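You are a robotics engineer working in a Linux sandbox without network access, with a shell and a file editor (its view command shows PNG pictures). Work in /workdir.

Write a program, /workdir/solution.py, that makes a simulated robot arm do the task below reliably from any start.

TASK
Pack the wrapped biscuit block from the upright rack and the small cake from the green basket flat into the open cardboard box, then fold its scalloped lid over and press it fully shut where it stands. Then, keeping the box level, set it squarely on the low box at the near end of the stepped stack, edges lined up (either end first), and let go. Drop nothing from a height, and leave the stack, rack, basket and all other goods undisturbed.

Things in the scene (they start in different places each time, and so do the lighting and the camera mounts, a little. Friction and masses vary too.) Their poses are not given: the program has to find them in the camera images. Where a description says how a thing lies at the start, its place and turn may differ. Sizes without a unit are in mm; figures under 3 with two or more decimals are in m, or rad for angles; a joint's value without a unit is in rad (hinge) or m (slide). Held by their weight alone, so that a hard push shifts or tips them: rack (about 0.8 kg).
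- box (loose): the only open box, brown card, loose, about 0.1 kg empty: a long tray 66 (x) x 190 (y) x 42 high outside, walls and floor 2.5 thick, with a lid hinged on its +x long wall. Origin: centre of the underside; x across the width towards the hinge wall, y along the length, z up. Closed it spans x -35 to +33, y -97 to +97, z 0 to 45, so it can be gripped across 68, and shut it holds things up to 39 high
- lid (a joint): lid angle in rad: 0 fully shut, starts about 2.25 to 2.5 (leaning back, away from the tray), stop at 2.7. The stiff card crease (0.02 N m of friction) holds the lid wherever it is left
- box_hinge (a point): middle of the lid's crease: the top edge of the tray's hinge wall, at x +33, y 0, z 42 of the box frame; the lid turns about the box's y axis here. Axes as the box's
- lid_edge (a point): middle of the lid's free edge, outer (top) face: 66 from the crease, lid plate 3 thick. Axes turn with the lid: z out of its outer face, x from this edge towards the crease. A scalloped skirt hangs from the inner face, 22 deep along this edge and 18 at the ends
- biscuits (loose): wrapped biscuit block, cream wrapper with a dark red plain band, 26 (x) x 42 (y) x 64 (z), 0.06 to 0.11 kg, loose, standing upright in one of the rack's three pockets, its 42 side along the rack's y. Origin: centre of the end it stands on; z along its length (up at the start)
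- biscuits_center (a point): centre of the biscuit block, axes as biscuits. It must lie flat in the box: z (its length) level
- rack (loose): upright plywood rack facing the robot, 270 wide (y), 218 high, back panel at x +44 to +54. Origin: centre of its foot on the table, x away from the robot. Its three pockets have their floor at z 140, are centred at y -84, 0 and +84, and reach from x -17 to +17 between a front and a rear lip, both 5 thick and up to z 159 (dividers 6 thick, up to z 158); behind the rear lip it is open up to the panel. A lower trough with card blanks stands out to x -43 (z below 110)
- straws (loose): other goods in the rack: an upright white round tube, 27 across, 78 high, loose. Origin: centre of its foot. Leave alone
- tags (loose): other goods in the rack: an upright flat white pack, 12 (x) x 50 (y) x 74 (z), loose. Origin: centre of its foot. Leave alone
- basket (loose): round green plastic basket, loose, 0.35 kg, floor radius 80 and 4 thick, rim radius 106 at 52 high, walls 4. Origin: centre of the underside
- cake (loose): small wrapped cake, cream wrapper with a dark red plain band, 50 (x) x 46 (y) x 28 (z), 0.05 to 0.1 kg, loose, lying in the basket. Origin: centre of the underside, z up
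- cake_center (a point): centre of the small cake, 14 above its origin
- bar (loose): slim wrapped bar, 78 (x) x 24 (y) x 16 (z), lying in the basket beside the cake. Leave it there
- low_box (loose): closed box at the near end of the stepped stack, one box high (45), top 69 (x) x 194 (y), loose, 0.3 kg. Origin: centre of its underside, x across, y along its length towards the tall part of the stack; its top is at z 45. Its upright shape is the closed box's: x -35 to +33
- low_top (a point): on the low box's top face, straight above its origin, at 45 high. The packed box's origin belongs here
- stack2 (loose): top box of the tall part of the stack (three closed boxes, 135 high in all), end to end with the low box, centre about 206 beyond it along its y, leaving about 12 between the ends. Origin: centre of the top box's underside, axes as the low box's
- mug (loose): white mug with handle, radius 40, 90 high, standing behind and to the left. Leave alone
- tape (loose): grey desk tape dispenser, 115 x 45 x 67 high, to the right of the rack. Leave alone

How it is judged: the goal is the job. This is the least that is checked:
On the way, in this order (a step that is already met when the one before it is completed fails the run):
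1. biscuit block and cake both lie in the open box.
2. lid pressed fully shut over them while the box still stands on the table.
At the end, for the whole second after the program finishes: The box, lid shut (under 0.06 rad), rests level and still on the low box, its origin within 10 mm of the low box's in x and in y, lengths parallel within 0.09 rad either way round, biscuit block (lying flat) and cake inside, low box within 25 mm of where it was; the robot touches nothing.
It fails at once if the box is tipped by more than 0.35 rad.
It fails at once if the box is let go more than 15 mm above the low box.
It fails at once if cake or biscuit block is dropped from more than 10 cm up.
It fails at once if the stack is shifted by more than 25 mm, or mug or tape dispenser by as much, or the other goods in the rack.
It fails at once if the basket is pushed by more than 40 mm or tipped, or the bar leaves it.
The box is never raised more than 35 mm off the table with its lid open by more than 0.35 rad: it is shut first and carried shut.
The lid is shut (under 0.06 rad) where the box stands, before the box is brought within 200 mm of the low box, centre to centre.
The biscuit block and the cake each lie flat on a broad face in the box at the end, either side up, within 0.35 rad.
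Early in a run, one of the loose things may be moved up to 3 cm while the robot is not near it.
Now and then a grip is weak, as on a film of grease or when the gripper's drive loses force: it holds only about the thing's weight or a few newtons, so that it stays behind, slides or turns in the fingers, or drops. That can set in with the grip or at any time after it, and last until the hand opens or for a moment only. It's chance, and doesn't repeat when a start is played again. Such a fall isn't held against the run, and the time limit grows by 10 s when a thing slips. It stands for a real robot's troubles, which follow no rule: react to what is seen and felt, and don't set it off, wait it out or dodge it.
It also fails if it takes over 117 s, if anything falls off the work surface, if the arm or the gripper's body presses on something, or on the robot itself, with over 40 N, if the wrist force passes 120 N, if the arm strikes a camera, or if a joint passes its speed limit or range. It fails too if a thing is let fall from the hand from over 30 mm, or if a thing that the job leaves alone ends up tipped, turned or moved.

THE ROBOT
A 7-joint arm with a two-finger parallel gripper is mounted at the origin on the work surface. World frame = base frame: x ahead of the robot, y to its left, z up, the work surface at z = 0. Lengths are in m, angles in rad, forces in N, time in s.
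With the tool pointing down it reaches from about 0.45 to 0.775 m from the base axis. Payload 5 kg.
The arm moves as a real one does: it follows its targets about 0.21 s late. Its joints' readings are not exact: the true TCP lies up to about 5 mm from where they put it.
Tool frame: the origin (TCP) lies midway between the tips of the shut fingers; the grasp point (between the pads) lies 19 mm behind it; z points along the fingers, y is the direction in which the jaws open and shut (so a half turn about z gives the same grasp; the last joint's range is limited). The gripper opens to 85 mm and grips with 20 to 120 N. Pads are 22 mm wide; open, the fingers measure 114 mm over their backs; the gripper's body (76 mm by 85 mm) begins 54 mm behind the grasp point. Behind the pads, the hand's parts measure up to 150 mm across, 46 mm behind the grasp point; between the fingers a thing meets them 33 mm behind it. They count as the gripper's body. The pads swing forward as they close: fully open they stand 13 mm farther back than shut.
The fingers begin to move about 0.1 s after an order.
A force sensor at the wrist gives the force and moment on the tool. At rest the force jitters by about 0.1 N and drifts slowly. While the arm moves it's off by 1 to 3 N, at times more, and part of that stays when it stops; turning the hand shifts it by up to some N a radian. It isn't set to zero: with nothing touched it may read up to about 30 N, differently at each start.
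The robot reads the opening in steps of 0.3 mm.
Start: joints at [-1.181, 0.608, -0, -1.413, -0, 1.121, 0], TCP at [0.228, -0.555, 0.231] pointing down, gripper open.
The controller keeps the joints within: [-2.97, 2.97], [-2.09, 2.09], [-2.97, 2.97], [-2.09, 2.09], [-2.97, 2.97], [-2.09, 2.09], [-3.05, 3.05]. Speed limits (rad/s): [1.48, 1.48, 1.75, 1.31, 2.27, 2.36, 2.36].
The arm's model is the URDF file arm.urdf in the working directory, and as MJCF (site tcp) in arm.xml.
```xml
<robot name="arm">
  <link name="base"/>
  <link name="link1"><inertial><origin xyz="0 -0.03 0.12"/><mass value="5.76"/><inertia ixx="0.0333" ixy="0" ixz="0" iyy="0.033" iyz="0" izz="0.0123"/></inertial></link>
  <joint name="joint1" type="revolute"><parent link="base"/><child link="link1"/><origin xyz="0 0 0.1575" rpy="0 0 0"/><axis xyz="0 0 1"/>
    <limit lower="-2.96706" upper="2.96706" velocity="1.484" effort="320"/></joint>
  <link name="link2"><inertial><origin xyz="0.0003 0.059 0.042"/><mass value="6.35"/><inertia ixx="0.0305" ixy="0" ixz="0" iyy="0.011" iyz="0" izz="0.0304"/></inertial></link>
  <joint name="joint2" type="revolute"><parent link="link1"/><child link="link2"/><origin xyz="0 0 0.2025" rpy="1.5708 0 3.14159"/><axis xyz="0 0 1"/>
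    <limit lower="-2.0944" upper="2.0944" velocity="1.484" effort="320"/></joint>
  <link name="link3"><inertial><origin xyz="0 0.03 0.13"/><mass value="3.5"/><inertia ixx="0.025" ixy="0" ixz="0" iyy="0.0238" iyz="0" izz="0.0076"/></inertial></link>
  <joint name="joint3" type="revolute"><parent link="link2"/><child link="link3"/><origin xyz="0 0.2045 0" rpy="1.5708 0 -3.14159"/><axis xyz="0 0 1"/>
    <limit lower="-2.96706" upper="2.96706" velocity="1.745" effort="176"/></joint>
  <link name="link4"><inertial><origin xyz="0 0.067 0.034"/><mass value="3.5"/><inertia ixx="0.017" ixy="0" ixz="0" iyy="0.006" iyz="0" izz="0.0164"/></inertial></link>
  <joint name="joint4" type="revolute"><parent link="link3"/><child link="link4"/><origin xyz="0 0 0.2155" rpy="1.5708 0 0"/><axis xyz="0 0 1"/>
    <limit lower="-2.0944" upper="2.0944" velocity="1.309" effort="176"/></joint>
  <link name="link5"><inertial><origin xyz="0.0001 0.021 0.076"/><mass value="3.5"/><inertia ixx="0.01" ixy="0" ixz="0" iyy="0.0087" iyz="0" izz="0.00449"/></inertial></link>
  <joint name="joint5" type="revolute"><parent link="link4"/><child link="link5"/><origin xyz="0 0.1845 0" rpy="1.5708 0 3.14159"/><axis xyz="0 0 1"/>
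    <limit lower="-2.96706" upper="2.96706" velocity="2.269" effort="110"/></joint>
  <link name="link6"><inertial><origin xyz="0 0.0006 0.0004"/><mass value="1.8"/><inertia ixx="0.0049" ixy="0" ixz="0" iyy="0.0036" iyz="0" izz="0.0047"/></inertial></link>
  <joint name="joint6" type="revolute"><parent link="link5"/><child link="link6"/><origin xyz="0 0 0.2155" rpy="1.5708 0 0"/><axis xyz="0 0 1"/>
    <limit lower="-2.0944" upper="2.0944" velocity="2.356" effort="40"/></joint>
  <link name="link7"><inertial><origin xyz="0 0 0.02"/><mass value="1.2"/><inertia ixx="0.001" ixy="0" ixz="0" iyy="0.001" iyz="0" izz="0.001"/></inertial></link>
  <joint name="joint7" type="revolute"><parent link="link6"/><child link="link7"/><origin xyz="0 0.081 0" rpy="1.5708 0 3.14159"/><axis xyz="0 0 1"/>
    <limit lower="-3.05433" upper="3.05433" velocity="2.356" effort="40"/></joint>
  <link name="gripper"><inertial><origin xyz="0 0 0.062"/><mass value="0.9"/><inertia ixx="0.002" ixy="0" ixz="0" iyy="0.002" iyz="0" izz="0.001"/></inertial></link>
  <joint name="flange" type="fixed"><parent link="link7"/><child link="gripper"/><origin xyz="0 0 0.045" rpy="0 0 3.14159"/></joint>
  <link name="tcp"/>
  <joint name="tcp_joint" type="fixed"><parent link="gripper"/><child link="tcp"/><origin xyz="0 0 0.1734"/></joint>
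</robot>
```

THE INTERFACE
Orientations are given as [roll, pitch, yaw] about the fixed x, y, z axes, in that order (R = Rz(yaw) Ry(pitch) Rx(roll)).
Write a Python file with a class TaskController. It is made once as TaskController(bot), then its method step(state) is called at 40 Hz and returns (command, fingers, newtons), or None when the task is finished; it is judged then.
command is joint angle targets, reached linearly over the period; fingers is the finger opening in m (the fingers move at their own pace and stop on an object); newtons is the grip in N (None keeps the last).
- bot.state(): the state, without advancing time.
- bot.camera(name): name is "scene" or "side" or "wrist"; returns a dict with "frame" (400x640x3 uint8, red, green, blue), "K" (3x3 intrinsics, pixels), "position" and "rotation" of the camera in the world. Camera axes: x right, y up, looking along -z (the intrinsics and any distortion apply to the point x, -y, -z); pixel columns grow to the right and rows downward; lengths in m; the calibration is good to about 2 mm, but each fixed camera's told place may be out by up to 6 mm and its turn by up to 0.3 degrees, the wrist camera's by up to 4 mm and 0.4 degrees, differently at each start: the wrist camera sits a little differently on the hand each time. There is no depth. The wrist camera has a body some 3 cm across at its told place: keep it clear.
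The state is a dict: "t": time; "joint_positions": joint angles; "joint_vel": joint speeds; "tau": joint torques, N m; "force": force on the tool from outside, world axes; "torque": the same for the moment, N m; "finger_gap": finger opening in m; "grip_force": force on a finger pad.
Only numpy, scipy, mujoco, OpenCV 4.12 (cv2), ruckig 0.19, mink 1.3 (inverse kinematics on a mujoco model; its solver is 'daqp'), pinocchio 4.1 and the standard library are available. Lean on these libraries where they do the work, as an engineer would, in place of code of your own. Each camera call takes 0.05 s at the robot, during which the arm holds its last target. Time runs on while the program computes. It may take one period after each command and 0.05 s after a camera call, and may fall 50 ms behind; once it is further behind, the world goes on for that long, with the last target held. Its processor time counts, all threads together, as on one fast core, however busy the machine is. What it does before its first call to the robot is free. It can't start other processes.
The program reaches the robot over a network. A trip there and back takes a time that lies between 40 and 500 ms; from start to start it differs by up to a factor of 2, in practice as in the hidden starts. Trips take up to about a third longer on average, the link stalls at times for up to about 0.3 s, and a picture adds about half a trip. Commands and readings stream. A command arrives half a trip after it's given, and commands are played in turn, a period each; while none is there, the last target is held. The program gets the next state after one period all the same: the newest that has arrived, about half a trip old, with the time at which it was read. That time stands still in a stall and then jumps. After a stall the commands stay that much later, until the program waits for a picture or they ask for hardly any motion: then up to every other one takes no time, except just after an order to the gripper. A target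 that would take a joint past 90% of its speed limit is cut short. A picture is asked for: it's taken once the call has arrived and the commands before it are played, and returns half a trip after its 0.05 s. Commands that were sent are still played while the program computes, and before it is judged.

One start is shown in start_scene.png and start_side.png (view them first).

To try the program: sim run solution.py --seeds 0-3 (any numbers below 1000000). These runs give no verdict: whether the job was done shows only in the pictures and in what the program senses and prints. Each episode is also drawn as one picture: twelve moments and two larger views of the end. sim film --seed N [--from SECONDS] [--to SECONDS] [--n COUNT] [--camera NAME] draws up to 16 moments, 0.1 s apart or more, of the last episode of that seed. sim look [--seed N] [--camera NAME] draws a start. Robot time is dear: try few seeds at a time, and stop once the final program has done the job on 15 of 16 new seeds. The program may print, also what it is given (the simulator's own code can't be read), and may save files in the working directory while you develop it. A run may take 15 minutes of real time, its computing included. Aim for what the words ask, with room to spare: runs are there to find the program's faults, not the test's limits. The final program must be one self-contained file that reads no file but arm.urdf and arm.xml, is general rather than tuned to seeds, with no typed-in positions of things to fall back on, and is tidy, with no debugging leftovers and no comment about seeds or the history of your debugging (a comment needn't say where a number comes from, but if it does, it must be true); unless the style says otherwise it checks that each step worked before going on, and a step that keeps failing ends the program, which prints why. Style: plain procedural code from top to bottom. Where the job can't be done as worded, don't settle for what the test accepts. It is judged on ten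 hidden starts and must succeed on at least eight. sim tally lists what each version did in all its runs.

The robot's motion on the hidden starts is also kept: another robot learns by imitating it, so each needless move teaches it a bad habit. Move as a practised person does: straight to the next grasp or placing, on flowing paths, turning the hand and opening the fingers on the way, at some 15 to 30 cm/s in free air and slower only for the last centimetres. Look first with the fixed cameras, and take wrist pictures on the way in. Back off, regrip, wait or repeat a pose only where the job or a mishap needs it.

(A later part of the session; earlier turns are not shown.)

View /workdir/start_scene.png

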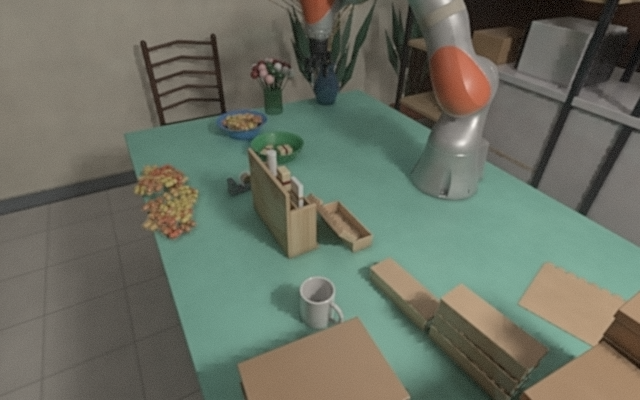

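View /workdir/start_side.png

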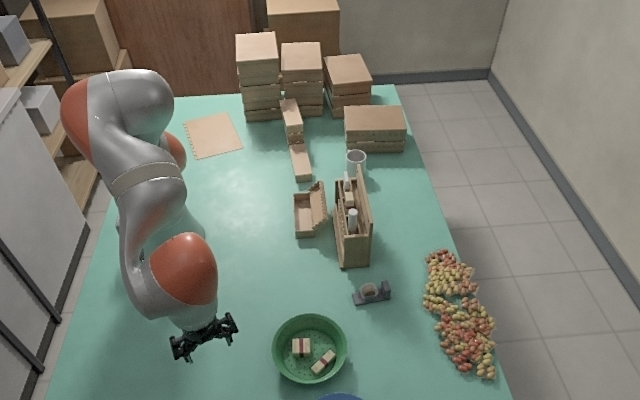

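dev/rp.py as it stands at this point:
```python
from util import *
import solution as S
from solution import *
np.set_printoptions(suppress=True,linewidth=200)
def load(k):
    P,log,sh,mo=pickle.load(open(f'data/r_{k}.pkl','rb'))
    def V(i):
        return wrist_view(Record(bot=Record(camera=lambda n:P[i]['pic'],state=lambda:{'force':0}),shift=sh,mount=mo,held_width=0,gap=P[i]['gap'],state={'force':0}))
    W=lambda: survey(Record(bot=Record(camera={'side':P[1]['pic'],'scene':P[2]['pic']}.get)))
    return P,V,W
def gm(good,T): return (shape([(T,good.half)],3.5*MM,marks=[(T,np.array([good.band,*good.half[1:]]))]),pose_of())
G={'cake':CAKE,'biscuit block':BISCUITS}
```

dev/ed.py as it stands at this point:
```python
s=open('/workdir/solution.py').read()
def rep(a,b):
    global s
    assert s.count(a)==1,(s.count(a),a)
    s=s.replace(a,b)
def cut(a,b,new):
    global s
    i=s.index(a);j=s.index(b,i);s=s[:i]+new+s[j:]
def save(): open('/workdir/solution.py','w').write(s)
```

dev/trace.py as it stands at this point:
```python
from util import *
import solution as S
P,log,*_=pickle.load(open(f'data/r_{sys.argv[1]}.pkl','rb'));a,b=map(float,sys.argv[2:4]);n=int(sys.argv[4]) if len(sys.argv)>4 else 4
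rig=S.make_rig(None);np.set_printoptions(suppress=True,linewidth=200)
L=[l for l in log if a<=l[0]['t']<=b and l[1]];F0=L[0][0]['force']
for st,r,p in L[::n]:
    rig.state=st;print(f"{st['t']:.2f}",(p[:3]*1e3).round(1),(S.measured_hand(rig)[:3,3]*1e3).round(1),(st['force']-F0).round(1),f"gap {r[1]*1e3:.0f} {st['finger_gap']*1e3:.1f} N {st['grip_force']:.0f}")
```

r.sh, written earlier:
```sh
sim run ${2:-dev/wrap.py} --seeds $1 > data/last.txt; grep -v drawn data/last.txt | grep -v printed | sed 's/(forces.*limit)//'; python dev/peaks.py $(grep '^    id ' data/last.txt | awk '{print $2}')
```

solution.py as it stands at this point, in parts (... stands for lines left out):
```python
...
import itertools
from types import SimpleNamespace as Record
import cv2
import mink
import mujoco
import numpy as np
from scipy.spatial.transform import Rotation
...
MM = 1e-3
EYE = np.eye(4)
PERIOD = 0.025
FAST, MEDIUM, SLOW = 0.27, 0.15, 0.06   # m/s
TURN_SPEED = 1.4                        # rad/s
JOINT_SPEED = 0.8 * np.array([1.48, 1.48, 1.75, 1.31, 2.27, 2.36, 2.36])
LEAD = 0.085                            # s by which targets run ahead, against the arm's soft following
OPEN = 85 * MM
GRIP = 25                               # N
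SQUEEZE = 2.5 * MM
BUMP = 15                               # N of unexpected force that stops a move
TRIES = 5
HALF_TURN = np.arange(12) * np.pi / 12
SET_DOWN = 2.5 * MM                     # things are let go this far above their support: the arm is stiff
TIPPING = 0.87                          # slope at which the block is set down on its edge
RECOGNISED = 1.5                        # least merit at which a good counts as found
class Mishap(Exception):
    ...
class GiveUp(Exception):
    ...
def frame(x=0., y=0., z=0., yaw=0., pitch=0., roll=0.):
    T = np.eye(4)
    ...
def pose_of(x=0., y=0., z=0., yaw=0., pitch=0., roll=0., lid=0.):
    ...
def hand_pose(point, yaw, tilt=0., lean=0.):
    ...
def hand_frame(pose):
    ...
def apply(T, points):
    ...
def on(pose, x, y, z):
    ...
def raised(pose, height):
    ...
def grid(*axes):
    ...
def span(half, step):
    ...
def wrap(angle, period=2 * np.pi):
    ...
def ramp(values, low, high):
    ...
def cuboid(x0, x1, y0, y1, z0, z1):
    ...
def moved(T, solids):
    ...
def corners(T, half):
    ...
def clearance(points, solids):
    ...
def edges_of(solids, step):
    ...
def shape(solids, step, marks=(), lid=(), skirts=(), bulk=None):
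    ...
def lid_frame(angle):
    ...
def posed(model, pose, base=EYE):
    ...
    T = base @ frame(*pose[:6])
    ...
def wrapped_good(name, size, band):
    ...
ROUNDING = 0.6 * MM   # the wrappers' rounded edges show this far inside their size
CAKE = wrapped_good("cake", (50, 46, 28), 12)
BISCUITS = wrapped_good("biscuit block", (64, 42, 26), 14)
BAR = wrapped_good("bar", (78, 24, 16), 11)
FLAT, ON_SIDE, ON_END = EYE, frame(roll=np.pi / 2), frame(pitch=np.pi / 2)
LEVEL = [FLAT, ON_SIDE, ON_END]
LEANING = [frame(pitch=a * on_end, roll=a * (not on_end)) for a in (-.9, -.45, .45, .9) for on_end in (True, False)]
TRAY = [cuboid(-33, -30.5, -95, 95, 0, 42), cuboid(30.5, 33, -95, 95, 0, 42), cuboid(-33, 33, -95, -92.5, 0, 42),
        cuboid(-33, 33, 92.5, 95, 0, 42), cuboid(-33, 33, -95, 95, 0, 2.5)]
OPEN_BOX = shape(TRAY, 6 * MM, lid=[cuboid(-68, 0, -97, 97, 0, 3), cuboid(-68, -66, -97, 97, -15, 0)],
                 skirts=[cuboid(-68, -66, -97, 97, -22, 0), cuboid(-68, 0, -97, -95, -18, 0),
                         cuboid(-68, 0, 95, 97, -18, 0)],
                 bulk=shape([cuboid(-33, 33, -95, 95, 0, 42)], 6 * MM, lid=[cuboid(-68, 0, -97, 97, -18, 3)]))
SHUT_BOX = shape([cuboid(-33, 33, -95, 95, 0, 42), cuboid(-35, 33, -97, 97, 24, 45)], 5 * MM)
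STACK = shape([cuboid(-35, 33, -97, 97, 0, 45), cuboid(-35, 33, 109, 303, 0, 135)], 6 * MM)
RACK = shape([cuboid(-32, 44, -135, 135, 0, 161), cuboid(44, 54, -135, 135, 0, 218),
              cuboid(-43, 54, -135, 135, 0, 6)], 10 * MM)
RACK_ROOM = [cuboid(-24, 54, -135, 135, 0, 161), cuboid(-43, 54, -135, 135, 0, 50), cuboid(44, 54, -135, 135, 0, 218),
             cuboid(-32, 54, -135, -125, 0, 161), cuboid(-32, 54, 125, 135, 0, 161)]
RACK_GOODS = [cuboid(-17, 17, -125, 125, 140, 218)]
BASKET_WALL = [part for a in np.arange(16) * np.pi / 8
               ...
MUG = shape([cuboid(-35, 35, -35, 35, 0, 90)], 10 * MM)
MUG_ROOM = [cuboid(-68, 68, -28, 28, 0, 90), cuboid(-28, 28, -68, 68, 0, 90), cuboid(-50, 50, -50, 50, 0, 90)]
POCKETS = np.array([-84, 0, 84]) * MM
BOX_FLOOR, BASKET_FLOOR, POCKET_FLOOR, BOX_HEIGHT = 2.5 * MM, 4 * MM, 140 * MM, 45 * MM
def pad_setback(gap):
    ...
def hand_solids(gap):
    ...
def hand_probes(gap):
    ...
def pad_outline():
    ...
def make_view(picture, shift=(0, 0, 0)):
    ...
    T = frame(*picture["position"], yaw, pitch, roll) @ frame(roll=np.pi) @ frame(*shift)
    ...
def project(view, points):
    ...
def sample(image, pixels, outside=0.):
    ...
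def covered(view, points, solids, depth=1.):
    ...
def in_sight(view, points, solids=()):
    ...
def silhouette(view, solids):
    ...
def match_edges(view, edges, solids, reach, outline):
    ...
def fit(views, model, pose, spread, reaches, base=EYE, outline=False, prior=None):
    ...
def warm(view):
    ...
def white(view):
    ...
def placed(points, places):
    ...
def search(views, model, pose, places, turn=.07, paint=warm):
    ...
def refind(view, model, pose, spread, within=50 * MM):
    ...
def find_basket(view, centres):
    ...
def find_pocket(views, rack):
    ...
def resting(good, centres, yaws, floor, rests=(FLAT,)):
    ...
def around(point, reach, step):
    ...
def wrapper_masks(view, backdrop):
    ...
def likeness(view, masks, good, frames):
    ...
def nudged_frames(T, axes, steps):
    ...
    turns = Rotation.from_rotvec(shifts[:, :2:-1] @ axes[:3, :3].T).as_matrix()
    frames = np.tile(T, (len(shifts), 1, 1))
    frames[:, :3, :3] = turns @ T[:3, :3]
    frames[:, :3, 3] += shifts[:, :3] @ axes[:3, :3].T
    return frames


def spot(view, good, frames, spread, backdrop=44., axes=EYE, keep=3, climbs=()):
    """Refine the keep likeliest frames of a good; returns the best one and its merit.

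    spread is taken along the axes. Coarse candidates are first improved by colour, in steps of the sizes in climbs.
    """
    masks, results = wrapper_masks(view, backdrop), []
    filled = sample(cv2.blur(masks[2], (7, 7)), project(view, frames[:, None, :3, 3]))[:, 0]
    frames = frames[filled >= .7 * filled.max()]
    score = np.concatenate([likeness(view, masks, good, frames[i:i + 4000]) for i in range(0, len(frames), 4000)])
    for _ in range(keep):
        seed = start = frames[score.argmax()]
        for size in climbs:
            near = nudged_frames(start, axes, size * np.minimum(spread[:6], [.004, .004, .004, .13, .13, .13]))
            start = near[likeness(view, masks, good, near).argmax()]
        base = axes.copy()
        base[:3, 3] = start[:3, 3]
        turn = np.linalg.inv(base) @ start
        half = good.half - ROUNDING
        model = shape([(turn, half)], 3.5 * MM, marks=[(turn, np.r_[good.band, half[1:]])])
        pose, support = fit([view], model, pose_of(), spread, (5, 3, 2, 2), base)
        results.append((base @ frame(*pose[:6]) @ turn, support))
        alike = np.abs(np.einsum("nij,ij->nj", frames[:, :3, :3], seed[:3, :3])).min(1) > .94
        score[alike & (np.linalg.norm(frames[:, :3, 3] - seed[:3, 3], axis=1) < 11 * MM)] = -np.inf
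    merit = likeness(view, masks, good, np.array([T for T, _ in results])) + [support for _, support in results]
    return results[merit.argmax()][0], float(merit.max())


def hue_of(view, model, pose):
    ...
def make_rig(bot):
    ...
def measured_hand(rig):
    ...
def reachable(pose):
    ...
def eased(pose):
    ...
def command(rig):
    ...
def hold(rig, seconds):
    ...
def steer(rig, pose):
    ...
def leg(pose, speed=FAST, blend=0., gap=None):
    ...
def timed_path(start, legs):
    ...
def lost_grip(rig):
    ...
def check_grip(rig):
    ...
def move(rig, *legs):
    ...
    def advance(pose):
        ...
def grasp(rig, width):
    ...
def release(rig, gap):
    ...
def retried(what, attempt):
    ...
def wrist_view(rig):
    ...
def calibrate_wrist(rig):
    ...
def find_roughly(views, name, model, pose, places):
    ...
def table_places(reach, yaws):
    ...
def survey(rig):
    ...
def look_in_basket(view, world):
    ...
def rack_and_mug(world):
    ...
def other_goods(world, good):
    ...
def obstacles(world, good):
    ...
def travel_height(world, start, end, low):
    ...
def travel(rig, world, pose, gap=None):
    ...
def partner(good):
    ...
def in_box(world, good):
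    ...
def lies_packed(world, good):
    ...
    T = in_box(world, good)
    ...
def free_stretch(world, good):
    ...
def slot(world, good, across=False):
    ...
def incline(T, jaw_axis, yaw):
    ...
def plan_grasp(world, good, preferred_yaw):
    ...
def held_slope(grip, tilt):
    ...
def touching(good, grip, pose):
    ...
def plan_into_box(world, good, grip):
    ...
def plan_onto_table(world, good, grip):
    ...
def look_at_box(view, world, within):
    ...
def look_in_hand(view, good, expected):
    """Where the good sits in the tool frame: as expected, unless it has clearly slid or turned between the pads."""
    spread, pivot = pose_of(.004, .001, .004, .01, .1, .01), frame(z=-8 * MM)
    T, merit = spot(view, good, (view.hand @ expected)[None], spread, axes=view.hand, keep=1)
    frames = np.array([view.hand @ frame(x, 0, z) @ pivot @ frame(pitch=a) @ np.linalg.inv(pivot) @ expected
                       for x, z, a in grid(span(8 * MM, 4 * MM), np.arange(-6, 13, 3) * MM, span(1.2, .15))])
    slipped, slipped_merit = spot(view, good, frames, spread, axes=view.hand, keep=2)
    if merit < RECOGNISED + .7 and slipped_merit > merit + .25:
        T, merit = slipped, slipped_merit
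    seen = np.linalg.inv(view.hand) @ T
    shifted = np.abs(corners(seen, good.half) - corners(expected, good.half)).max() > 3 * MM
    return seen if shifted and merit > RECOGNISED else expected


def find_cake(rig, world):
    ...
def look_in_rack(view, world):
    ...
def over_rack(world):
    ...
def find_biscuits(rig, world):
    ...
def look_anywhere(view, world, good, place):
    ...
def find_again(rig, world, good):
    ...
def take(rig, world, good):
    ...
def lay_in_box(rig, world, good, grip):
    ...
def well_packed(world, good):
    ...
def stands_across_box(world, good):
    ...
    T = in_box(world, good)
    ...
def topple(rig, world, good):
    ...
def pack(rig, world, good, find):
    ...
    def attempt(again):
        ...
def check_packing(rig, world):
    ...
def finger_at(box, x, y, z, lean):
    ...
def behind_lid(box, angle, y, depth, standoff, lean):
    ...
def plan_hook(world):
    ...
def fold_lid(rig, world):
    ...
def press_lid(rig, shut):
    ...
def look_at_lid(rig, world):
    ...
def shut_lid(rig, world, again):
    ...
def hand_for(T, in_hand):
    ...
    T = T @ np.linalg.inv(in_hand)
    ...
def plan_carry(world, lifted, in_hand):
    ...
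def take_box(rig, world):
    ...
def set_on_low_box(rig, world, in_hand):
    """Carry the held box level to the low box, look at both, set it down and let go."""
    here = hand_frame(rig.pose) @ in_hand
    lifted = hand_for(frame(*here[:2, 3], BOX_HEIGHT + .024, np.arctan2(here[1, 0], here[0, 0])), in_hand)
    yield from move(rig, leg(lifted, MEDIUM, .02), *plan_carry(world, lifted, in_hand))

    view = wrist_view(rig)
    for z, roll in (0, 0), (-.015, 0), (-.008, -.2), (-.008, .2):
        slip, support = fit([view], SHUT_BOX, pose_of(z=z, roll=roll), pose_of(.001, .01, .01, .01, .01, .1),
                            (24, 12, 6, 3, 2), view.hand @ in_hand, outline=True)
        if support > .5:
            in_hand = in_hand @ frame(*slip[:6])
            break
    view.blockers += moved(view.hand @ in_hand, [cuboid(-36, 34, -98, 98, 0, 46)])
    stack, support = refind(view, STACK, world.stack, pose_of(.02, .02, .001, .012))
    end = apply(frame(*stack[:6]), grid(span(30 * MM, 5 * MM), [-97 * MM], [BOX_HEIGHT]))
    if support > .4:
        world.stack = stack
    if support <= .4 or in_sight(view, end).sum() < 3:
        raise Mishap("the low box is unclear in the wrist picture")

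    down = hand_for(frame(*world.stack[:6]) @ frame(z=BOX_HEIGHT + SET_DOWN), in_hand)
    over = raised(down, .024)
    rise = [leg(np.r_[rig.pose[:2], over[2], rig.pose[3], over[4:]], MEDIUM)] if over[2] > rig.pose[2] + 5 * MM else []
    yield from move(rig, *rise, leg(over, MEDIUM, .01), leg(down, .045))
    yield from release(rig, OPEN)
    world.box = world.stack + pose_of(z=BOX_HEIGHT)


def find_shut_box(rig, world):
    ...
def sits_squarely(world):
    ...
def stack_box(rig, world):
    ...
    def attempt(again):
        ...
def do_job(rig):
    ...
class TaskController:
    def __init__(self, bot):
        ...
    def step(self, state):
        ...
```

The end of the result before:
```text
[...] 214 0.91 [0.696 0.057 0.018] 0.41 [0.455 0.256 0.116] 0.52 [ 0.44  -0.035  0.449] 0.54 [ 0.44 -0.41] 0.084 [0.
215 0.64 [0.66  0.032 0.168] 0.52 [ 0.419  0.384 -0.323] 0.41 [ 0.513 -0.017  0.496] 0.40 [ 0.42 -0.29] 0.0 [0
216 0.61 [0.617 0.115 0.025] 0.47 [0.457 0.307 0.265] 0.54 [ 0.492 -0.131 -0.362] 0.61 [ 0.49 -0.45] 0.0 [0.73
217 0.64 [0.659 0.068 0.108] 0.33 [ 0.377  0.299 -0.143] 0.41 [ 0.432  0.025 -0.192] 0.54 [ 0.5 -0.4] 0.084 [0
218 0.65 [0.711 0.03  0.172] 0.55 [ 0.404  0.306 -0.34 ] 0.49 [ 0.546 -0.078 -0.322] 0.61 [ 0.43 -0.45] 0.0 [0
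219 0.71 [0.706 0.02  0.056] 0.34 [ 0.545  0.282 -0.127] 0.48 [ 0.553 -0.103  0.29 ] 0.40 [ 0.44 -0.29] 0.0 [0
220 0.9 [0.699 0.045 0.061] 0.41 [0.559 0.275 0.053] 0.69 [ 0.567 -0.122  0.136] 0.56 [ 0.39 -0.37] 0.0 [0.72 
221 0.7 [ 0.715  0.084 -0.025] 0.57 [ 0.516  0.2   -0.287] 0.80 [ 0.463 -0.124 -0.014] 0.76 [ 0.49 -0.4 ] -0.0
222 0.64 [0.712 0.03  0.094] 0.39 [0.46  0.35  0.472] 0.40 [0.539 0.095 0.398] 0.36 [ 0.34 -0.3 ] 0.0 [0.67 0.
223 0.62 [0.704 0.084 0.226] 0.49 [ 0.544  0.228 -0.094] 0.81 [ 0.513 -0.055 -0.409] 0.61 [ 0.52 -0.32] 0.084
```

```bash
cd /workdir; cat > dev/win2.py <<'EOF'
import sys;sys.path.insert(0,'dev')
from rp import *
rng=np.random.default_rng(0);res={}
for k in '9ce8','10c0','44c2','88ac','9652','d0b9','c525','4bc2':
    P,V,W=load(k);w=W();sp=pose_of(.02,.02,.001,.012)
    v=V(9);ih=np.linalg.inv(frame(-MM,0,9*MM-pad_setback(68*MM),np.pi/2,0,np.pi));v.blockers+=moved(v.hand@ih,[cuboid(-36,34,-98,98,0,46)])
    true,_=refind(v,STACK,w.stack,sp,.03)
    for d in .005,.02,.035,.048:
        for a in np.arange(8)*np.pi/4+.3:
            g=true+pose_of(d*np.cos(a),d*np.sin(a),0,rng.normal()*.008)
            for wn in .03,.05:
                p,s=refind(v,STACK,g,sp,wn);bad=np.linalg.norm(p[:2]-true[:2])>.003
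                res.setdefault((d,wn),[]).append(bad)
                if bad: print(k,d,wn,round(a,1),((p-true)[:2]*1e3).round(),round(s,2))
print({k:sum(r) for k,r in res.items()})
EOF
python dev/win2.py
```

```text
9ce8 0.048 0.03 0.3 [46. 14.] 0.0
44c2 0.048 0.03 1.9 [12. 37.] 0.55
44c2 0.048 0.05 4.2 [-25. -77.] 0.35
88ac 0.048 0.03 3.4 [-3.  7.] 0.64
88ac 0.048 0.05 3.4 [-46. -14.] 0.0
88ac 0.048 0.05 4.2 [-22. -42.] 0.0
9652 0.035 0.05 3.4 [-33. -10.] 0.0
9652 0.048 0.05 3.4 [-46. -14.] 0.0
c525 0.048 0.03 0.3 [ 5. 23.] 0.7
4bc2 0.048 0.03 3.4 [-46. -14.] 0.0
{(0.005, 0.03): np.int64(0), (0.005, 0.05): np.int64(0), (0.02, 0.03): np.int64(0), (0.02, 0.05): np.int64(0), (0.035, 0.03): np.int64(0), (0.035, 0.05): np.int64(1), (0.048, 0.03): np.int64(5), (0.048, 0.05): np.int64(4)}
```

```bash
cd /workdir; python - <<'EOF'
import sys;sys.path.insert(0,'dev');from ed import *
rep('''    stack, support = refind(view, STACK, world.stack, pose_of(.02, .02, .001, .012))
''','''    # A wide search can end behind the held box, so a narrow one is made as well.
    stack, support = max((refind(view, STACK, world.stack, pose_of(.02, .02, .001, .012), within)
                          for within in (30 * MM, 50 * MM)), key=lambda found: found[1])
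''')
save()
EOF
bash dev/r.sh 107,203,206,207
```

```text
seed 107: ran (33.72 s, 0.82 s of it while the program computed)
  peaks : {'wrist_N': 10.71, 'joint_speed': 0.64}
      3.6 cake [ 458.  -276.5   18. ] up [0. 0. 1.] merit 2.47
       in hand d [ 0.3  0.8 10.7] turn [ 0.002 -0.017 -0.   ]
      8.1 OPEN_BOX [473.1  39.9  -0.3] [0.546 0.    0.    2.334] 0.94
     12.2 RACK [697.3  98.   -0.9] [0.044 0.    0.    0.   ] 0.95
     12.2 biscuit block [696.4  97.6 171. ] up [-1.  0.  0.] merit 2.12
       in hand d [0. 0. 0.] turn [0. 0. 0.]
     16.8 OPEN_BOX [472.6  38.6   0.4] [0.545 0.    0.    2.345] 0.93
     19.9 OPEN_BOX [473.   38.2   0.4] [0.546 0.    0.    2.35 ] 0.78
     19.9 cake [453.   74.7  16.4] up [ 0.03 -0.01  1.  ] merit 2.99
     19.9 biscuit block [484.8  12.7  14.5] up [0.01 0.03 1.  ] merit 2.85
       hook [0. 0.] room 91 mug [0.566 0.392]
     25.1 SHUT_BOX [473.1  37.2   0.6] [0.546 0.    0.    0.   ] 1.00
     28.8 SHUT_BOX [-0.  -0.7 -0.6] [-0.001  0.    -0.002  0.   ] 0.67
     28.8 STACK [399.6 364.1  -0. ] [-0.133  0.     0.     0.   ] 0.56
     28.8 STACK [399.6 364.1  -0. ] [-0.133  0.     0.     0.   ] 0.56
     32.3 SHUT_BOX [399.7 364.4  46.7] [-0.132  0.     0.     0.   ] 0.96
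    The packed box stands on the low box.
    id d5f5
seed 203: ran (31.04 s, 0.72 s of it while the program computed)
  peaks : {'wrist_N': 9.65, 'joint_speed': 0.5}
      3.2 cake [ 403.4 -204.3   17.9] up [0. 0. 1.] merit 2.77
       in hand d [0. 0. 0.] turn [0. 0. 0.]
      7.4 OPEN_BOX [508.   64.8  -0. ] [-0.053  0.     0.     2.31 ] 0.97
     11.1 RACK [663.   86.9  -1. ] [0. 0. 0. 0.] 0.93
     11.1 biscuit block [662.   86.6 170.8] up [-1.  0.  0.] merit 2.23
       in hand d [0. 0. 0.] turn [0. 0. 0.]
     15.1 OPEN_BOX [508.3  63.9  -0. ] [-0.051  0.     0.     2.309] 0.69
     18.2 OPEN_BOX [508.6  64.5  -0.1] [-0.052  0.     0.     2.309] 0.69
     18.2 cake [510.3 104.2  15.6] up [-0.02  0.03  1.  ] merit 2.75
     18.2 biscuit block [503.   36.   14.6] up [0.01 0.02 1.  ] merit 2.73
       hook [0. 0.] room 12 mug [0.674 0.3  ]
     22.8 SHUT_BOX [508.6  63.1   0.6] [-0.054  0.     0.     0.   ] 1.00
     26.2 SHUT_BOX [ 0.1 -0.2 -0.6] [-0.     0.     0.005  0.   ] 0.64
     26.2 STACK [480.4 308.8  -0. ] [0.098 0.    0.    0.   ] 0.86
     26.2 STACK [480.4 308.8  -0. ] [0.098 0.    0.    0.   ] 0.86
     29.7 SHUT_BOX [480.6 309.2  46.8] [0.097 0.    0.    0.   ] 0.90
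    The packed box stands on the low box.
    id 5985
seed 206: ran (32.38 s, 0.83 s of it while the program computed)
  peaks : {'wrist_N': 11.13, 'joint_speed': 0.54}
      3.2 cake [ 469.2 -410.6   17.9] up [0. 0. 1.] merit 2.75
       in hand d [0. 0. 0.] turn [0. 0. 0.]
      8.1 OPEN_BOX [495.1  37.1  -0.1] [-0.251  0.     0.     2.449] 0.69
     11.9 RACK [638.3 -26.3  -0.5] [-0.136  0.     0.     0.   ] 0.78
     11.9 biscuit block [650.8  57.  171.5] up [-1.  0.  0.] merit 2.09
       in hand d [0. 0. 0.] turn [0. 0. 0.]
     16.1 OPEN_BOX [494.9  35.6  -0. ] [-0.249  0.     0.     2.45 ] 0.42
     19.1 OPEN_BOX [495.9  36.2  -0.1] [-0.252  0.     0.     2.449] 0.56
     19.1 cake [505.5  75.2  16.7] up [ 0.01 -0.    1.  ] merit 2.60
     19.1 biscuit block [483.1   4.   15.3] up [ 0. -0.  1.] merit 2.49
       hook [0.  0.1] room 6 mug [0.69  0.268]
     24.0 SHUT_BOX [494.9  35.4   0.6] [-0.25  0.    0.    0.  ] 0.93
     27.4 SHUT_BOX [-0.1 -0.3 -0.7] [-0.    -0.     0.001  0.   ] 0.64
     27.4 STACK [550.8 258.6  -0. ] [0.238 0.    0.    0.   ] 0.88
     27.4 STACK [550.8 258.6  -0. ] [0.238 0.    0.    0.   ] 0.88
     31.0 SHUT_BOX [551.1 258.9  47. ] [0.237 0.    0.    0.   ] 0.89
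    The packed box stands on the low box.
    id 8794
seed 207: ran (33.39 s, 0.78 s of it while the program computed)
  peaks : {'wrist_N': 11.87, 'joint_speed': 0.56}
      3.7 cake [ 429.5 -250.3   18. ] up [0. 0. 1.] merit 2.93
       in hand d [0. 0. 0.] turn [0. 0. 0.]
      8.1 OPEN_BOX [564.7  19.5  -0.2] [0.097 0.    0.    2.428] 0.66
     12.1 RACK [710.4 -23.7  -0.3] [-0.059  0.     0.     0.   ] 0.71
     12.1 biscuit block [714.2  59.7 171.7] up [-1.  0.  0.] merit 2.30
       in hand d [0. 0. 0.] turn [0. 0. 0.]
     16.5 OPEN_BOX [565.8  18.3  -0.2] [0.098 0.    0.    2.428] 0.40
     19.6 OPEN_BOX [565.6  18.9   0.1] [0.098 0.    0.    2.43 ] 0.60
     19.6 cake [561.5  58.9  18. ] up [ 0.01 -0.01  1.  ] merit 3.07
     19.6 biscuit block [560.9 -11.4  15. ] up [0.01 0.06 1.  ] merit 2.87
       hook [0.  0.2] room 10 mug [0.698 0.238]
     24.8 SHUT_BOX [564.1  17.9   1. ] [0.098 0.    0.    0.   ] 1.00
     28.3 SHUT_BOX [ 0.1 -0.5 -0.8] [-0.001  0.     0.002  0.   ] 0.67
     28.3 STACK [522.1 266.3  -0. ] [0.027 0.    0.    0.   ] 1.00
     28.3 STACK [522.1 266.5  -0. ] [0.027 0.    0.    0.   ] 1.00
     32.0 SHUT_BOX [522.3 266.7  46.8] [0.027 0.    0.    0.   ] 0.93
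    The packed box stands on the low box.
    id 1aeb
4 run
d5f5
   13.98 [-4.1 -1.6 10.5] [697.2  97.7 187.3] gap 42 N 24
   24.32 [-1.3  0.2 10.8] [420.8   6.5  42.8] gap 85 N 6
   5.46 [-3.2  1.5  9.9] [ 458.5 -276.6   15.1] gap 50 N 25
   26.73 [-2.5 -1.5  8.1] [472.3  36.6   2.6] gap 68 N 26
5985
   4.98 [-2.1  3.1 18.3] [ 403.7 -204.4   15.5] gap 45 N 16
   24.32 [-4.9  0.2  9.6] [507.5  63.1   2.6] gap 68 N 26
   22.06 [-0.7 -0.6  8.4] [447.6  67.7  43.1] gap 85 N 4
   24.82 [-2.4 -0.   7.1] [507.5  63.1   2.6] gap 68 N 26
8794
   5.05 [-2.3  1.1 12.3] [ 469.5 -410.9   14.9] gap 50 N 12
   23.29 [-1.3 -0.8 11.1] [436.8  51.4  42.9] gap 85 N 6
   25.69 [-2.8  0.2  9.2] [493.8  35.7   2.6] gap 68 N 26
   13.64 [-1.4  0.   4.4] [651.6  56.8 188. ] gap 42 N 26
1aeb
   5.55 [-1.6  3.5 19. ] [ 429.7 -250.6   15.6] gap 45 N 17
   24.0 [-1.5  0.1 12.1] [504.9  12.9  43.1] gap 85 N 6
   13.89 [-0.5 -1.   8.2] [715.   59.6 188.1] gap 42 N 25
   26.47 [-2.1  0.1  6.9] [563.2  17.8   2.9] gap 68 N 26
   26.98 [-1.4  0.   5.1] [563.1  17.8   3. ] gap 68 N 27
```

```bash
cd /workdir; python - <<'EOF'
import sys;sys.path.insert(0,'dev')
from rp import *
P,V,W=load('d5f5');v=V(4);e=P[4]['exp'][1];r=look_in_hand(v,CAKE,e);v.blockers=[]
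tile([overlay(S,P[4]['pic'],v,[gm(CAKE,v.hand@T)],k=3,crop=(150,400,200,440)) for T in (e,r)],2)
EOF
python dev/trace.py d5f5 5.2 10.4 8; sim tally | tail -5
```

View /workdir/pics/z.png

```text
5.22 [ 458.5 -276.6   15. ] [ 458.4 -276.6   15.1] [0. 0. 0.] gap 0 69.8 N 0
5.42 [ 458.5 -276.6   15. ] [ 458.4 -276.6   15. ] [-0.2 -0.2  0.1] gap 0 53.3 N 0
5.60 [ 458.5 -276.6   16.6] [ 458.5 -276.6   15.1] [-2.   0.5  6.5] gap 47 49.5 N 25
5.79 [ 458.5 -276.6   52. ] [ 458.5 -276.6   15.1] [-2.2  0.6  6.8] gap 47 49.5 N 25
6.01 [ 458.5 -270.7  107.5] [ 458.3 -276.5   16.4] [ 0.5 -0.  -1.9] gap 47 49.5 N 26
6.21 [ 458.7 -230.4  140.5] [ 458.5 -276.5   39.7] [-0.2 -1.1 -3. ] gap 47 49.5 N 26
6.39 [ 459.1 -175.   140.7] [ 459.2 -274.1   82.3] [-0.8 -1.6 -0.3] gap 47 49.5 N 26
6.60 [ 459.4 -121.6  140. ] [ 459.6 -248.2  125.2] [ 1.1 -1.   1. ] gap 47 49.5 N 26
6.81 [459.7 -68.2 140. ] [ 460.1 -197.2  138.9] [0.8 0.1 0.7] gap 47 49.5 N 26
7.01 [460.1 -14.9 140. ] [ 460.4 -144.1  139.9] [-1.1  0.3 -1. ] gap 47 49.5 N 26
7.21 [460.4  38.5 140. ] [460.7 -90.8 140. ] [ 0.3  0.8 -0.7] gap 47 49.5 N 26
7.40 [460.7  88.9 140. ] [461.  -39.8 140. ] [-0.8 -0.3 -1.5] gap 47 49.5 N 26
7.62 [460.7  89.9 140. ] [461.4  17.9 140. ] [ 0.1  0.2 -1.4] gap 47 49.5 N 26
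8.33 [457.1  83.1 125.3] [460.7  89.1 140. ] [-0.5 -0.3 -1.1] gap 47 49.5 N 26
8.53 [450.6  71.9  81.5] [460.7  89.2 140. ] [-0.6 -0.4 -0.9] gap 47 49.5 N 26
8.75 [451.4  73.3  54.2] [458.5  85.  129.2] [0.  0.8 1.5] gap 47 49.5 N 26
8.93 [451.4  73.3  37.1] [453.3  75.7  97.1] [-0.4 -0.  -1.6] gap 47 49.5 N 26
9.14 [451.4  73.3  27.2] [451.8  73.6  65.7] [-0.2  0.  -1.8] gap 47 49.5 N 26
9.35 [451.4  73.3  27. ] [451.5  73.4  43.3] [-0.4  0.5 -1.8] gap 47 49.5 N 26
9.54 [451.4  73.3  27.2] [451.4  73.3  31.8] [-0.5  0.2 -1.6] gap 47 49.5 N 26
9.74 [451.4  73.3  27.2] [451.3  73.3  27.5] [-0.2 -0.  -1.2] gap 58 49.5 N 26
9.94 [451.4  73.3  27.3] [451.4  73.3  27.2] [-0.3  0.   0.1] gap 58 51.9 N 0
10.15 [451.4  73.3  49.2] [451.4  73.3  27.2] [-0.2  0.1 -0.1] gap 58 58.1 N 0
10.35 [451.4  73.3  88.7] [451.3  73.3  27.5] [-0.2  0.1 -1. ] gap 62 58.1 N 0
version 9, dev/short.py: 1 runs, on seeds 2; peak wrist force 6 N, highest fall 71 mm, largest shift of a thing to be left alone 0 mm
version 10, dev/short.py: 1 runs, on seeds 0; peak wrist force 8 N, highest fall 52 mm, largest shift of a thing to be left alone 0 mm
version 11, solution.py: 8 runs, on seeds 100-107; peak wrist force 43 N, highest fall 1 mm, largest shift of a thing to be left alone 0 mm
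version 12, dev/grab.py: 25 runs, on seeds 107,200-223; peak wrist force 0 N, highest fall 0 mm, largest shift of a thing to be left alone 0 mm
The program as it stands hasn't run.
```

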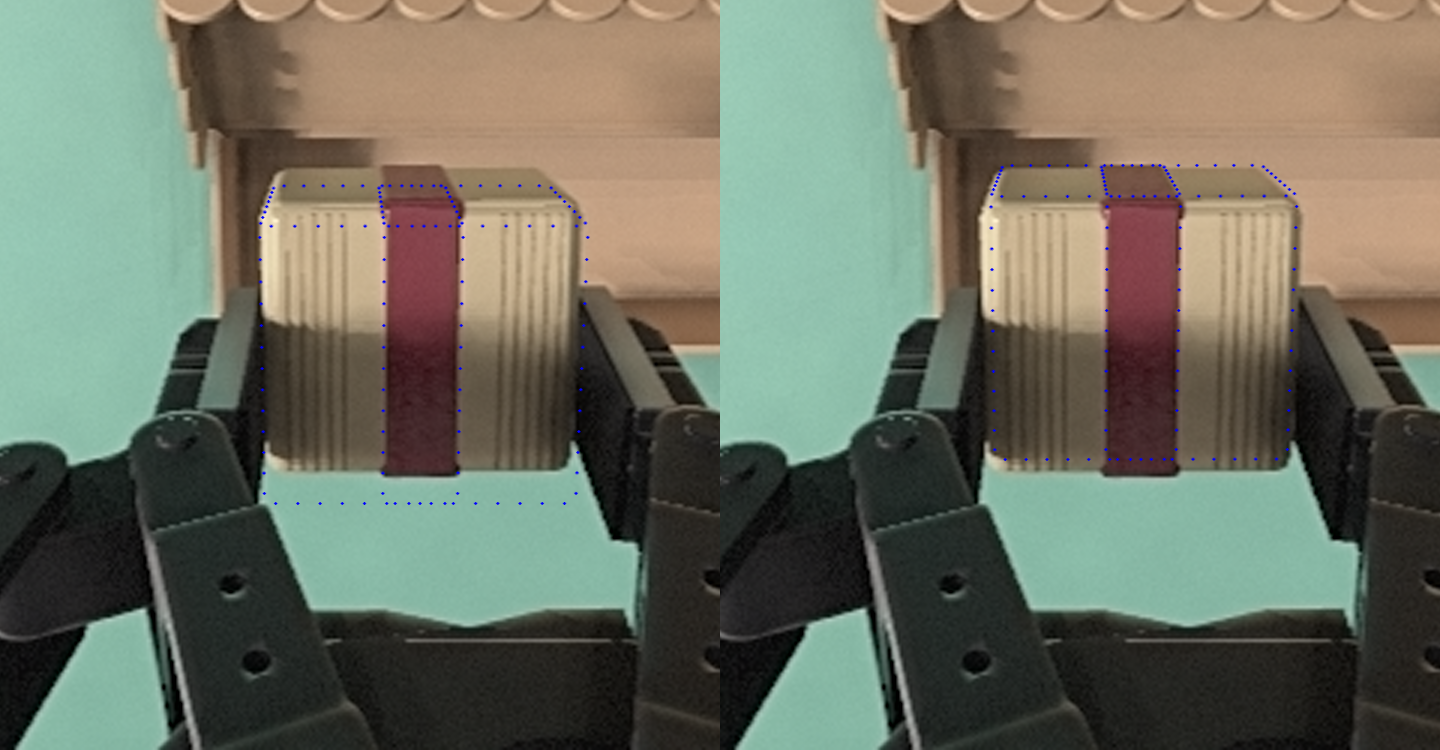

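```bash
cd /workdir; cat > dev/ih.py <<'EOF'
import sys;sys.path.insert(0,'dev')
from rp import *
import glob
err={};pv=frame(z=-8*MM)
for k in '9ce8','10c0','44c2','88ac','9652','d0b9','c525','4bc2','5985','8794','1aeb','d5f5':
    P,V,W=load(k)
    for i in 4,6:
        v=V(i);g=G[P[i]['exp'][0]];e=P[i]['exp'][1];r=look_in_hand(v,g,e)
        if r is not e: print(k,g.name,'nominal moved',((r-e)[:3,3]*1e3).round(1))
        if k=='d5f5' and i==4: continue
        for x,z,a in (3,0,0),(-3,0,0),(3,3,0),(-4,4,0),(0,5,0),(0,9,0),(0,2,.3),(0,4,-.5),(0,0,.8):
            guess=np.linalg.inv(frame(x*MM,0,z*MM)@pv@frame(pitch=a)@np.linalg.inv(pv))@e
            r=look_in_hand(v,g,guess);err.setdefault((g.name,x,z,a),[]).append(1e3*(corners(r,g.half)[:,2].max()-corners(e,g.half)[:,2].max()))
for k,e in err.items(): print(k,np.round(e).astype(int))
print(np.sqrt(np.mean(np.concatenate(list(err.values()))**2)))
EOF
python dev/ih.py
```

```text
d5f5 cake nominal moved [ 0.3  0.8 10.7]
('cake', 3, 0, 0) [ 7 -1  0  1  5  0  0 -1  1  0 -1]
('cake', -3, 0, 0) [0 5 2 0 0 1 3 0 0 1 4]
('cake', 3, 3, 0) [11  4  2  0  6  1  4  4  0 11  4]
('cake', -4, 4, 0) [ 1 -2  1  1 -1 -2 -2  1  0  0  1]
('cake', 0, 5, 0) [ 0 -5 -1 -1 -4 -1 -4  6 -4  0  1]
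('cake', 0, 9, 0) [8 2 3 4 5 0 3 5 1 5 0]
('cake', 0, 2, 0.3) [3 3 2 3 4 1 1 4 2 1 4]
('cake', 0, 4, -0.5) [ 0  2  0  1  0  2  3  4 -1  4  4]
('cake', 0, 0, 0.8) [ 8  1 10  8 -2 11 -2 11 21 17  2]
('biscuit block', 3, 0, 0) [ 1 -2 -1  0  0 -7 -1  0 -1  0  1  0]
('biscuit block', -3, 0, 0) [ 0  0  0  0  0 -5  0  0  0 -3  0  0]
('biscuit block', 3, 3, 0) [-4  0 -1 -1 -3 -3  0 -4 -1 -3 -4 -2]
('biscuit block', -4, 4, 0) [-4 -4 -4 -4 -4 -7 -1 -4 -4 -4 -4 -4]
('biscuit block', 0, 5, 0) [-2 -5 -5 -2 -5 -5  1 -2 -2 -2 -2 -5]
('biscuit block', 0, 9, 0) [-2 -2  0 -2 -6 -7  1 -3  0 -7 -3 -4]
('biscuit block', 0, 2, 0.3) [-4 -6 -4 -5 -1 -6  1 -3 -4 -5  2 -5]
('biscuit block', 0, 4, -0.5) [-4  5  0 -3  0 -5 -4 -2 -3 -6  1 -4]
('biscuit block', 0, 0, 0.8) [-2 -3 -1 -2 -7 -6 -1 -2 -2 -5 -5 -3]
4.043309334482711
```

```bash
cd /workdir; cp solution.py dev/sol_v13.py; cat > dev/ih2.py <<'EOF'
import sys;sys.path.insert(0,'dev')
from rp import *
pv=frame(z=-8*MM);D=[]
for k in '9ce8','10c0','44c2','88ac','9652','d0b9','c525','4bc2','5985','8794','1aeb':
    P,V,W=load(k)
    for i in 4,6: D.append((V(i),G[P[i]['exp'][0]],P[i]['exp'][1]))
def one(view,good,start,spread,reaches):
    base=view.hand.copy();base[:3,3]=start[:3,3];turn=np.linalg.inv(base)@start;half=good.half-ROUNDING
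    model=shape([(turn,half)],3.5*MM,marks=[(turn,np.r_[good.band,half[1:]])])
    pose,s=fit([view],model,pose_of(),spread,reaches,base);return base@frame(*pose[:6])@turn,s
for name,reaches,n,sp in [('a',(5,3,2,2),6,(.004,.001,.004)),('b',(12,8,5,3,2),3,(.004,.001,.004)),('c',(12,8,5,3,2),6,(.004,.001,.004)),('d',(16,12,8,5,3,2),3,(.006,.001,.006)),('e',(9,5,3,2),6,(.004,.001,.004))]:
    err={};t=time.time();spread=pose_of(*sp,.01,.1,.01)
    for v,g,e in D:
        masks=wrapper_masks(v,44.)
        for x,z,a in (0,0,0),(3,0,0),(-3,0,0),(3,3,0),(-4,4,0),(0,5,0),(0,9,0),(0,2,.3),(0,4,-.5),(0,0,.8):
            guess=np.linalg.inv(frame(x*MM,0,z*MM)@pv@frame(pitch=a)@np.linalg.inv(pv))@e
            fr=np.array([v.hand@frame(x_,0,z_)@pv@frame(pitch=a_)@np.linalg.inv(pv)@guess for x_,z_,a_ in grid(span(8*MM,4*MM),np.arange(-6,13,3)*MM,span(1.2,.15))])
            sc=likeness(v,masks,g,fr);R=[one(v,g,T,spread,reaches) for T in [v.hand@guess,*fr[np.argsort(-sc)[:n]]]]
            m=likeness(v,masks,g,np.array([T for T,_ in R]))+[s for _,s in R];m[0]+=.1
            r=np.linalg.inv(v.hand)@R[m.argmax()][0]
            err.setdefault(g.name,[]).append(1e3*(corners(r,g.half)[:,2].max()-corners(e,g.half)[:,2].max()))
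    print(name,round(time.time()-t),{k:(np.sqrt((np.reshape(e,(-1,10))**2).mean(0)).round(1),np.mean(e).round(1)) for k,e in err.items()})
EOF
python dev/ih2.py
```

```text
a 48 {'cake': (array([4.4, 3.9, 5.1, 3.6, 1.3, 3.8, 6. , 3.1, 5.8, 5.2]), np.float64(3.1)), 'biscuit block': (array([1.8, 2.6, 2.7, 2.1, 2.5, 3.1, 2.8, 2.9, 2.6, 2.5]), np.float64(-1.5))}
b 40 {'cake': (array([1.4, 1.8, 1. , 3.6, 1.4, 1.1, 4.5, 1.5, 3.9, 4.8]), np.float64(1.6)), 'biscuit block': (array([1.7, 2.2, 1.8, 1.5, 2.7, 2.8, 3.1, 3.7, 3.7, 3.8]), np.float64(-2.0))}
c 53 {'cake': (array([1.4, 1.8, 1. , 3.6, 1.4, 1.1, 4.6, 1.5, 5.1, 4.1]), np.float64(1.6)), 'biscuit block': (array([1.7, 1.3, 1.8, 1.5, 2.7, 2.3, 3.1, 3.6, 2.7, 3.4]), np.float64(-1.7))}
d 42 {'cake': (array([1.4, 3.4, 1.4, 3.7, 1.2, 1.5, 2.7, 3.7, 3.2, 3.4]), np.float64(1.4)), 'biscuit block': (array([2. , 1.8, 1.9, 1.6, 2.7, 2.6, 2.3, 3.4, 2.7, 3.3]), np.float64(-1.8))}
e 43 {'cake': (array([1.3, 1.9, 4.5, 1.7, 1. , 0.8, 3. , 1.6, 3.9, 5.1]), np.float64(1.6)), 'biscuit block': (array([1.8, 1.2, 1.8, 1.9, 2.6, 2.2, 3.1, 3.1, 2.6, 3.3]), np.float64(-1.5))}
```

```bash
cd /workdir; python - <<'EOF'
import sys;sys.path.insert(0,'dev');from ed import *
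rep("axes=EYE, keep=3, climbs=()):","axes=EYE, keep=3, climbs=(), reaches=(5, 3, 2, 2)):")
rep("fit([view], model, pose_of(), spread, (5, 3, 2, 2), base)","fit([view], model, pose_of(), spread, reaches, base)")
rep('''    spread, pivot = pose_of(.004, .001, .004, .01, .1, .01), frame(z=-8 * MM)
    T, merit = spot(view, good, (view.hand @ expected)[None], spread, axes=view.hand, keep=1)
''','''    spread, pivot, reaches = pose_of(.005, .001, .005, .01, .1, .01), frame(z=-8 * MM), (14, 9, 5, 3, 2)
    T, merit = spot(view, good, (view.hand @ expected)[None], spread, axes=view.hand, keep=1, reaches=reaches)
''')
rep("spot(view, good, frames, spread, axes=view.hand, keep=2)","spot(view, good, frames, spread, axes=view.hand, keep=2, reaches=reaches)")
save()
EOF
python dev/ih.py
```

```text
4bc2 cake nominal moved [-3.2 -0.4  6.3]
d5f5 cake nominal moved [ 3.5 -0.   1.8]
('cake', 3, 0, 0) [3 0 0 1 0 0 2 4 3 1 0]
('cake', -3, 0, 0) [ 0  1 -2  0  0  1  0  1  1  1  1]
('cake', 3, 3, 0) [ 2 -1  2  1  2  0  0  1  3  9  1]
('cake', -4, 4, 0) [ 2  0 -2  1  0  0 -1  1  0  0  1]
('cake', 0, 5, 0) [ 2  0  2  1  0  0 -1  1  3  0  1]
('cake', 0, 9, 0) [ 1 -2  1  1 -1  0  0  1  1  0  1]
('cake', 0, 2, 0.3) [3 1 2 1 1 0 0 1 1 1 1]
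('cake', 0, 4, -0.5) [ 3  1  1  0  1  0  0  9  0 12  1]
('cake', 0, 0, 0.8) [ 2  1  1  2 10  7 -1  5  1 11  1]
('biscuit block', 3, 0, 0) [ 0 -2 -1 -1  0  0  1  0 -1  0  1 -1]
('biscuit block', -3, 0, 0) [ 0  0  0  0 -1 -5  0  0  0  1  0  0]
('biscuit block', 3, 3, 0) [ 0 -2 -1 -1 -2 -2  0 -1 -1  1  0 -2]
('biscuit block', -4, 4, 0) [-1 -4 -4 -4 -3 -4  0 -1 -2 -1 -4 -4]
('biscuit block', 0, 5, 0) [-1 -5 -2 -1 -5 -5  0 -1 -2  0 -2 -5]
('biscuit block', 0, 9, 0) [-2 -4 -3 -3 -4 -5 -1 -2 -2 -2 -4 -3]
('biscuit block', 0, 2, 0.3) [-4 -6 -4 -5 -2 -6 -3 -4 -4 -3 -3 -6]
('biscuit block', 0, 4, -0.5) [ 2  0 -1 -4 -1 -4  1 -2 -1  2 -7 -4]
('biscuit block', 0, 0, 0.8) [-2 -3 -2 -2 -8 -6 -2 -4 -2 -3 -4 -3]
2.8651089497143585
```

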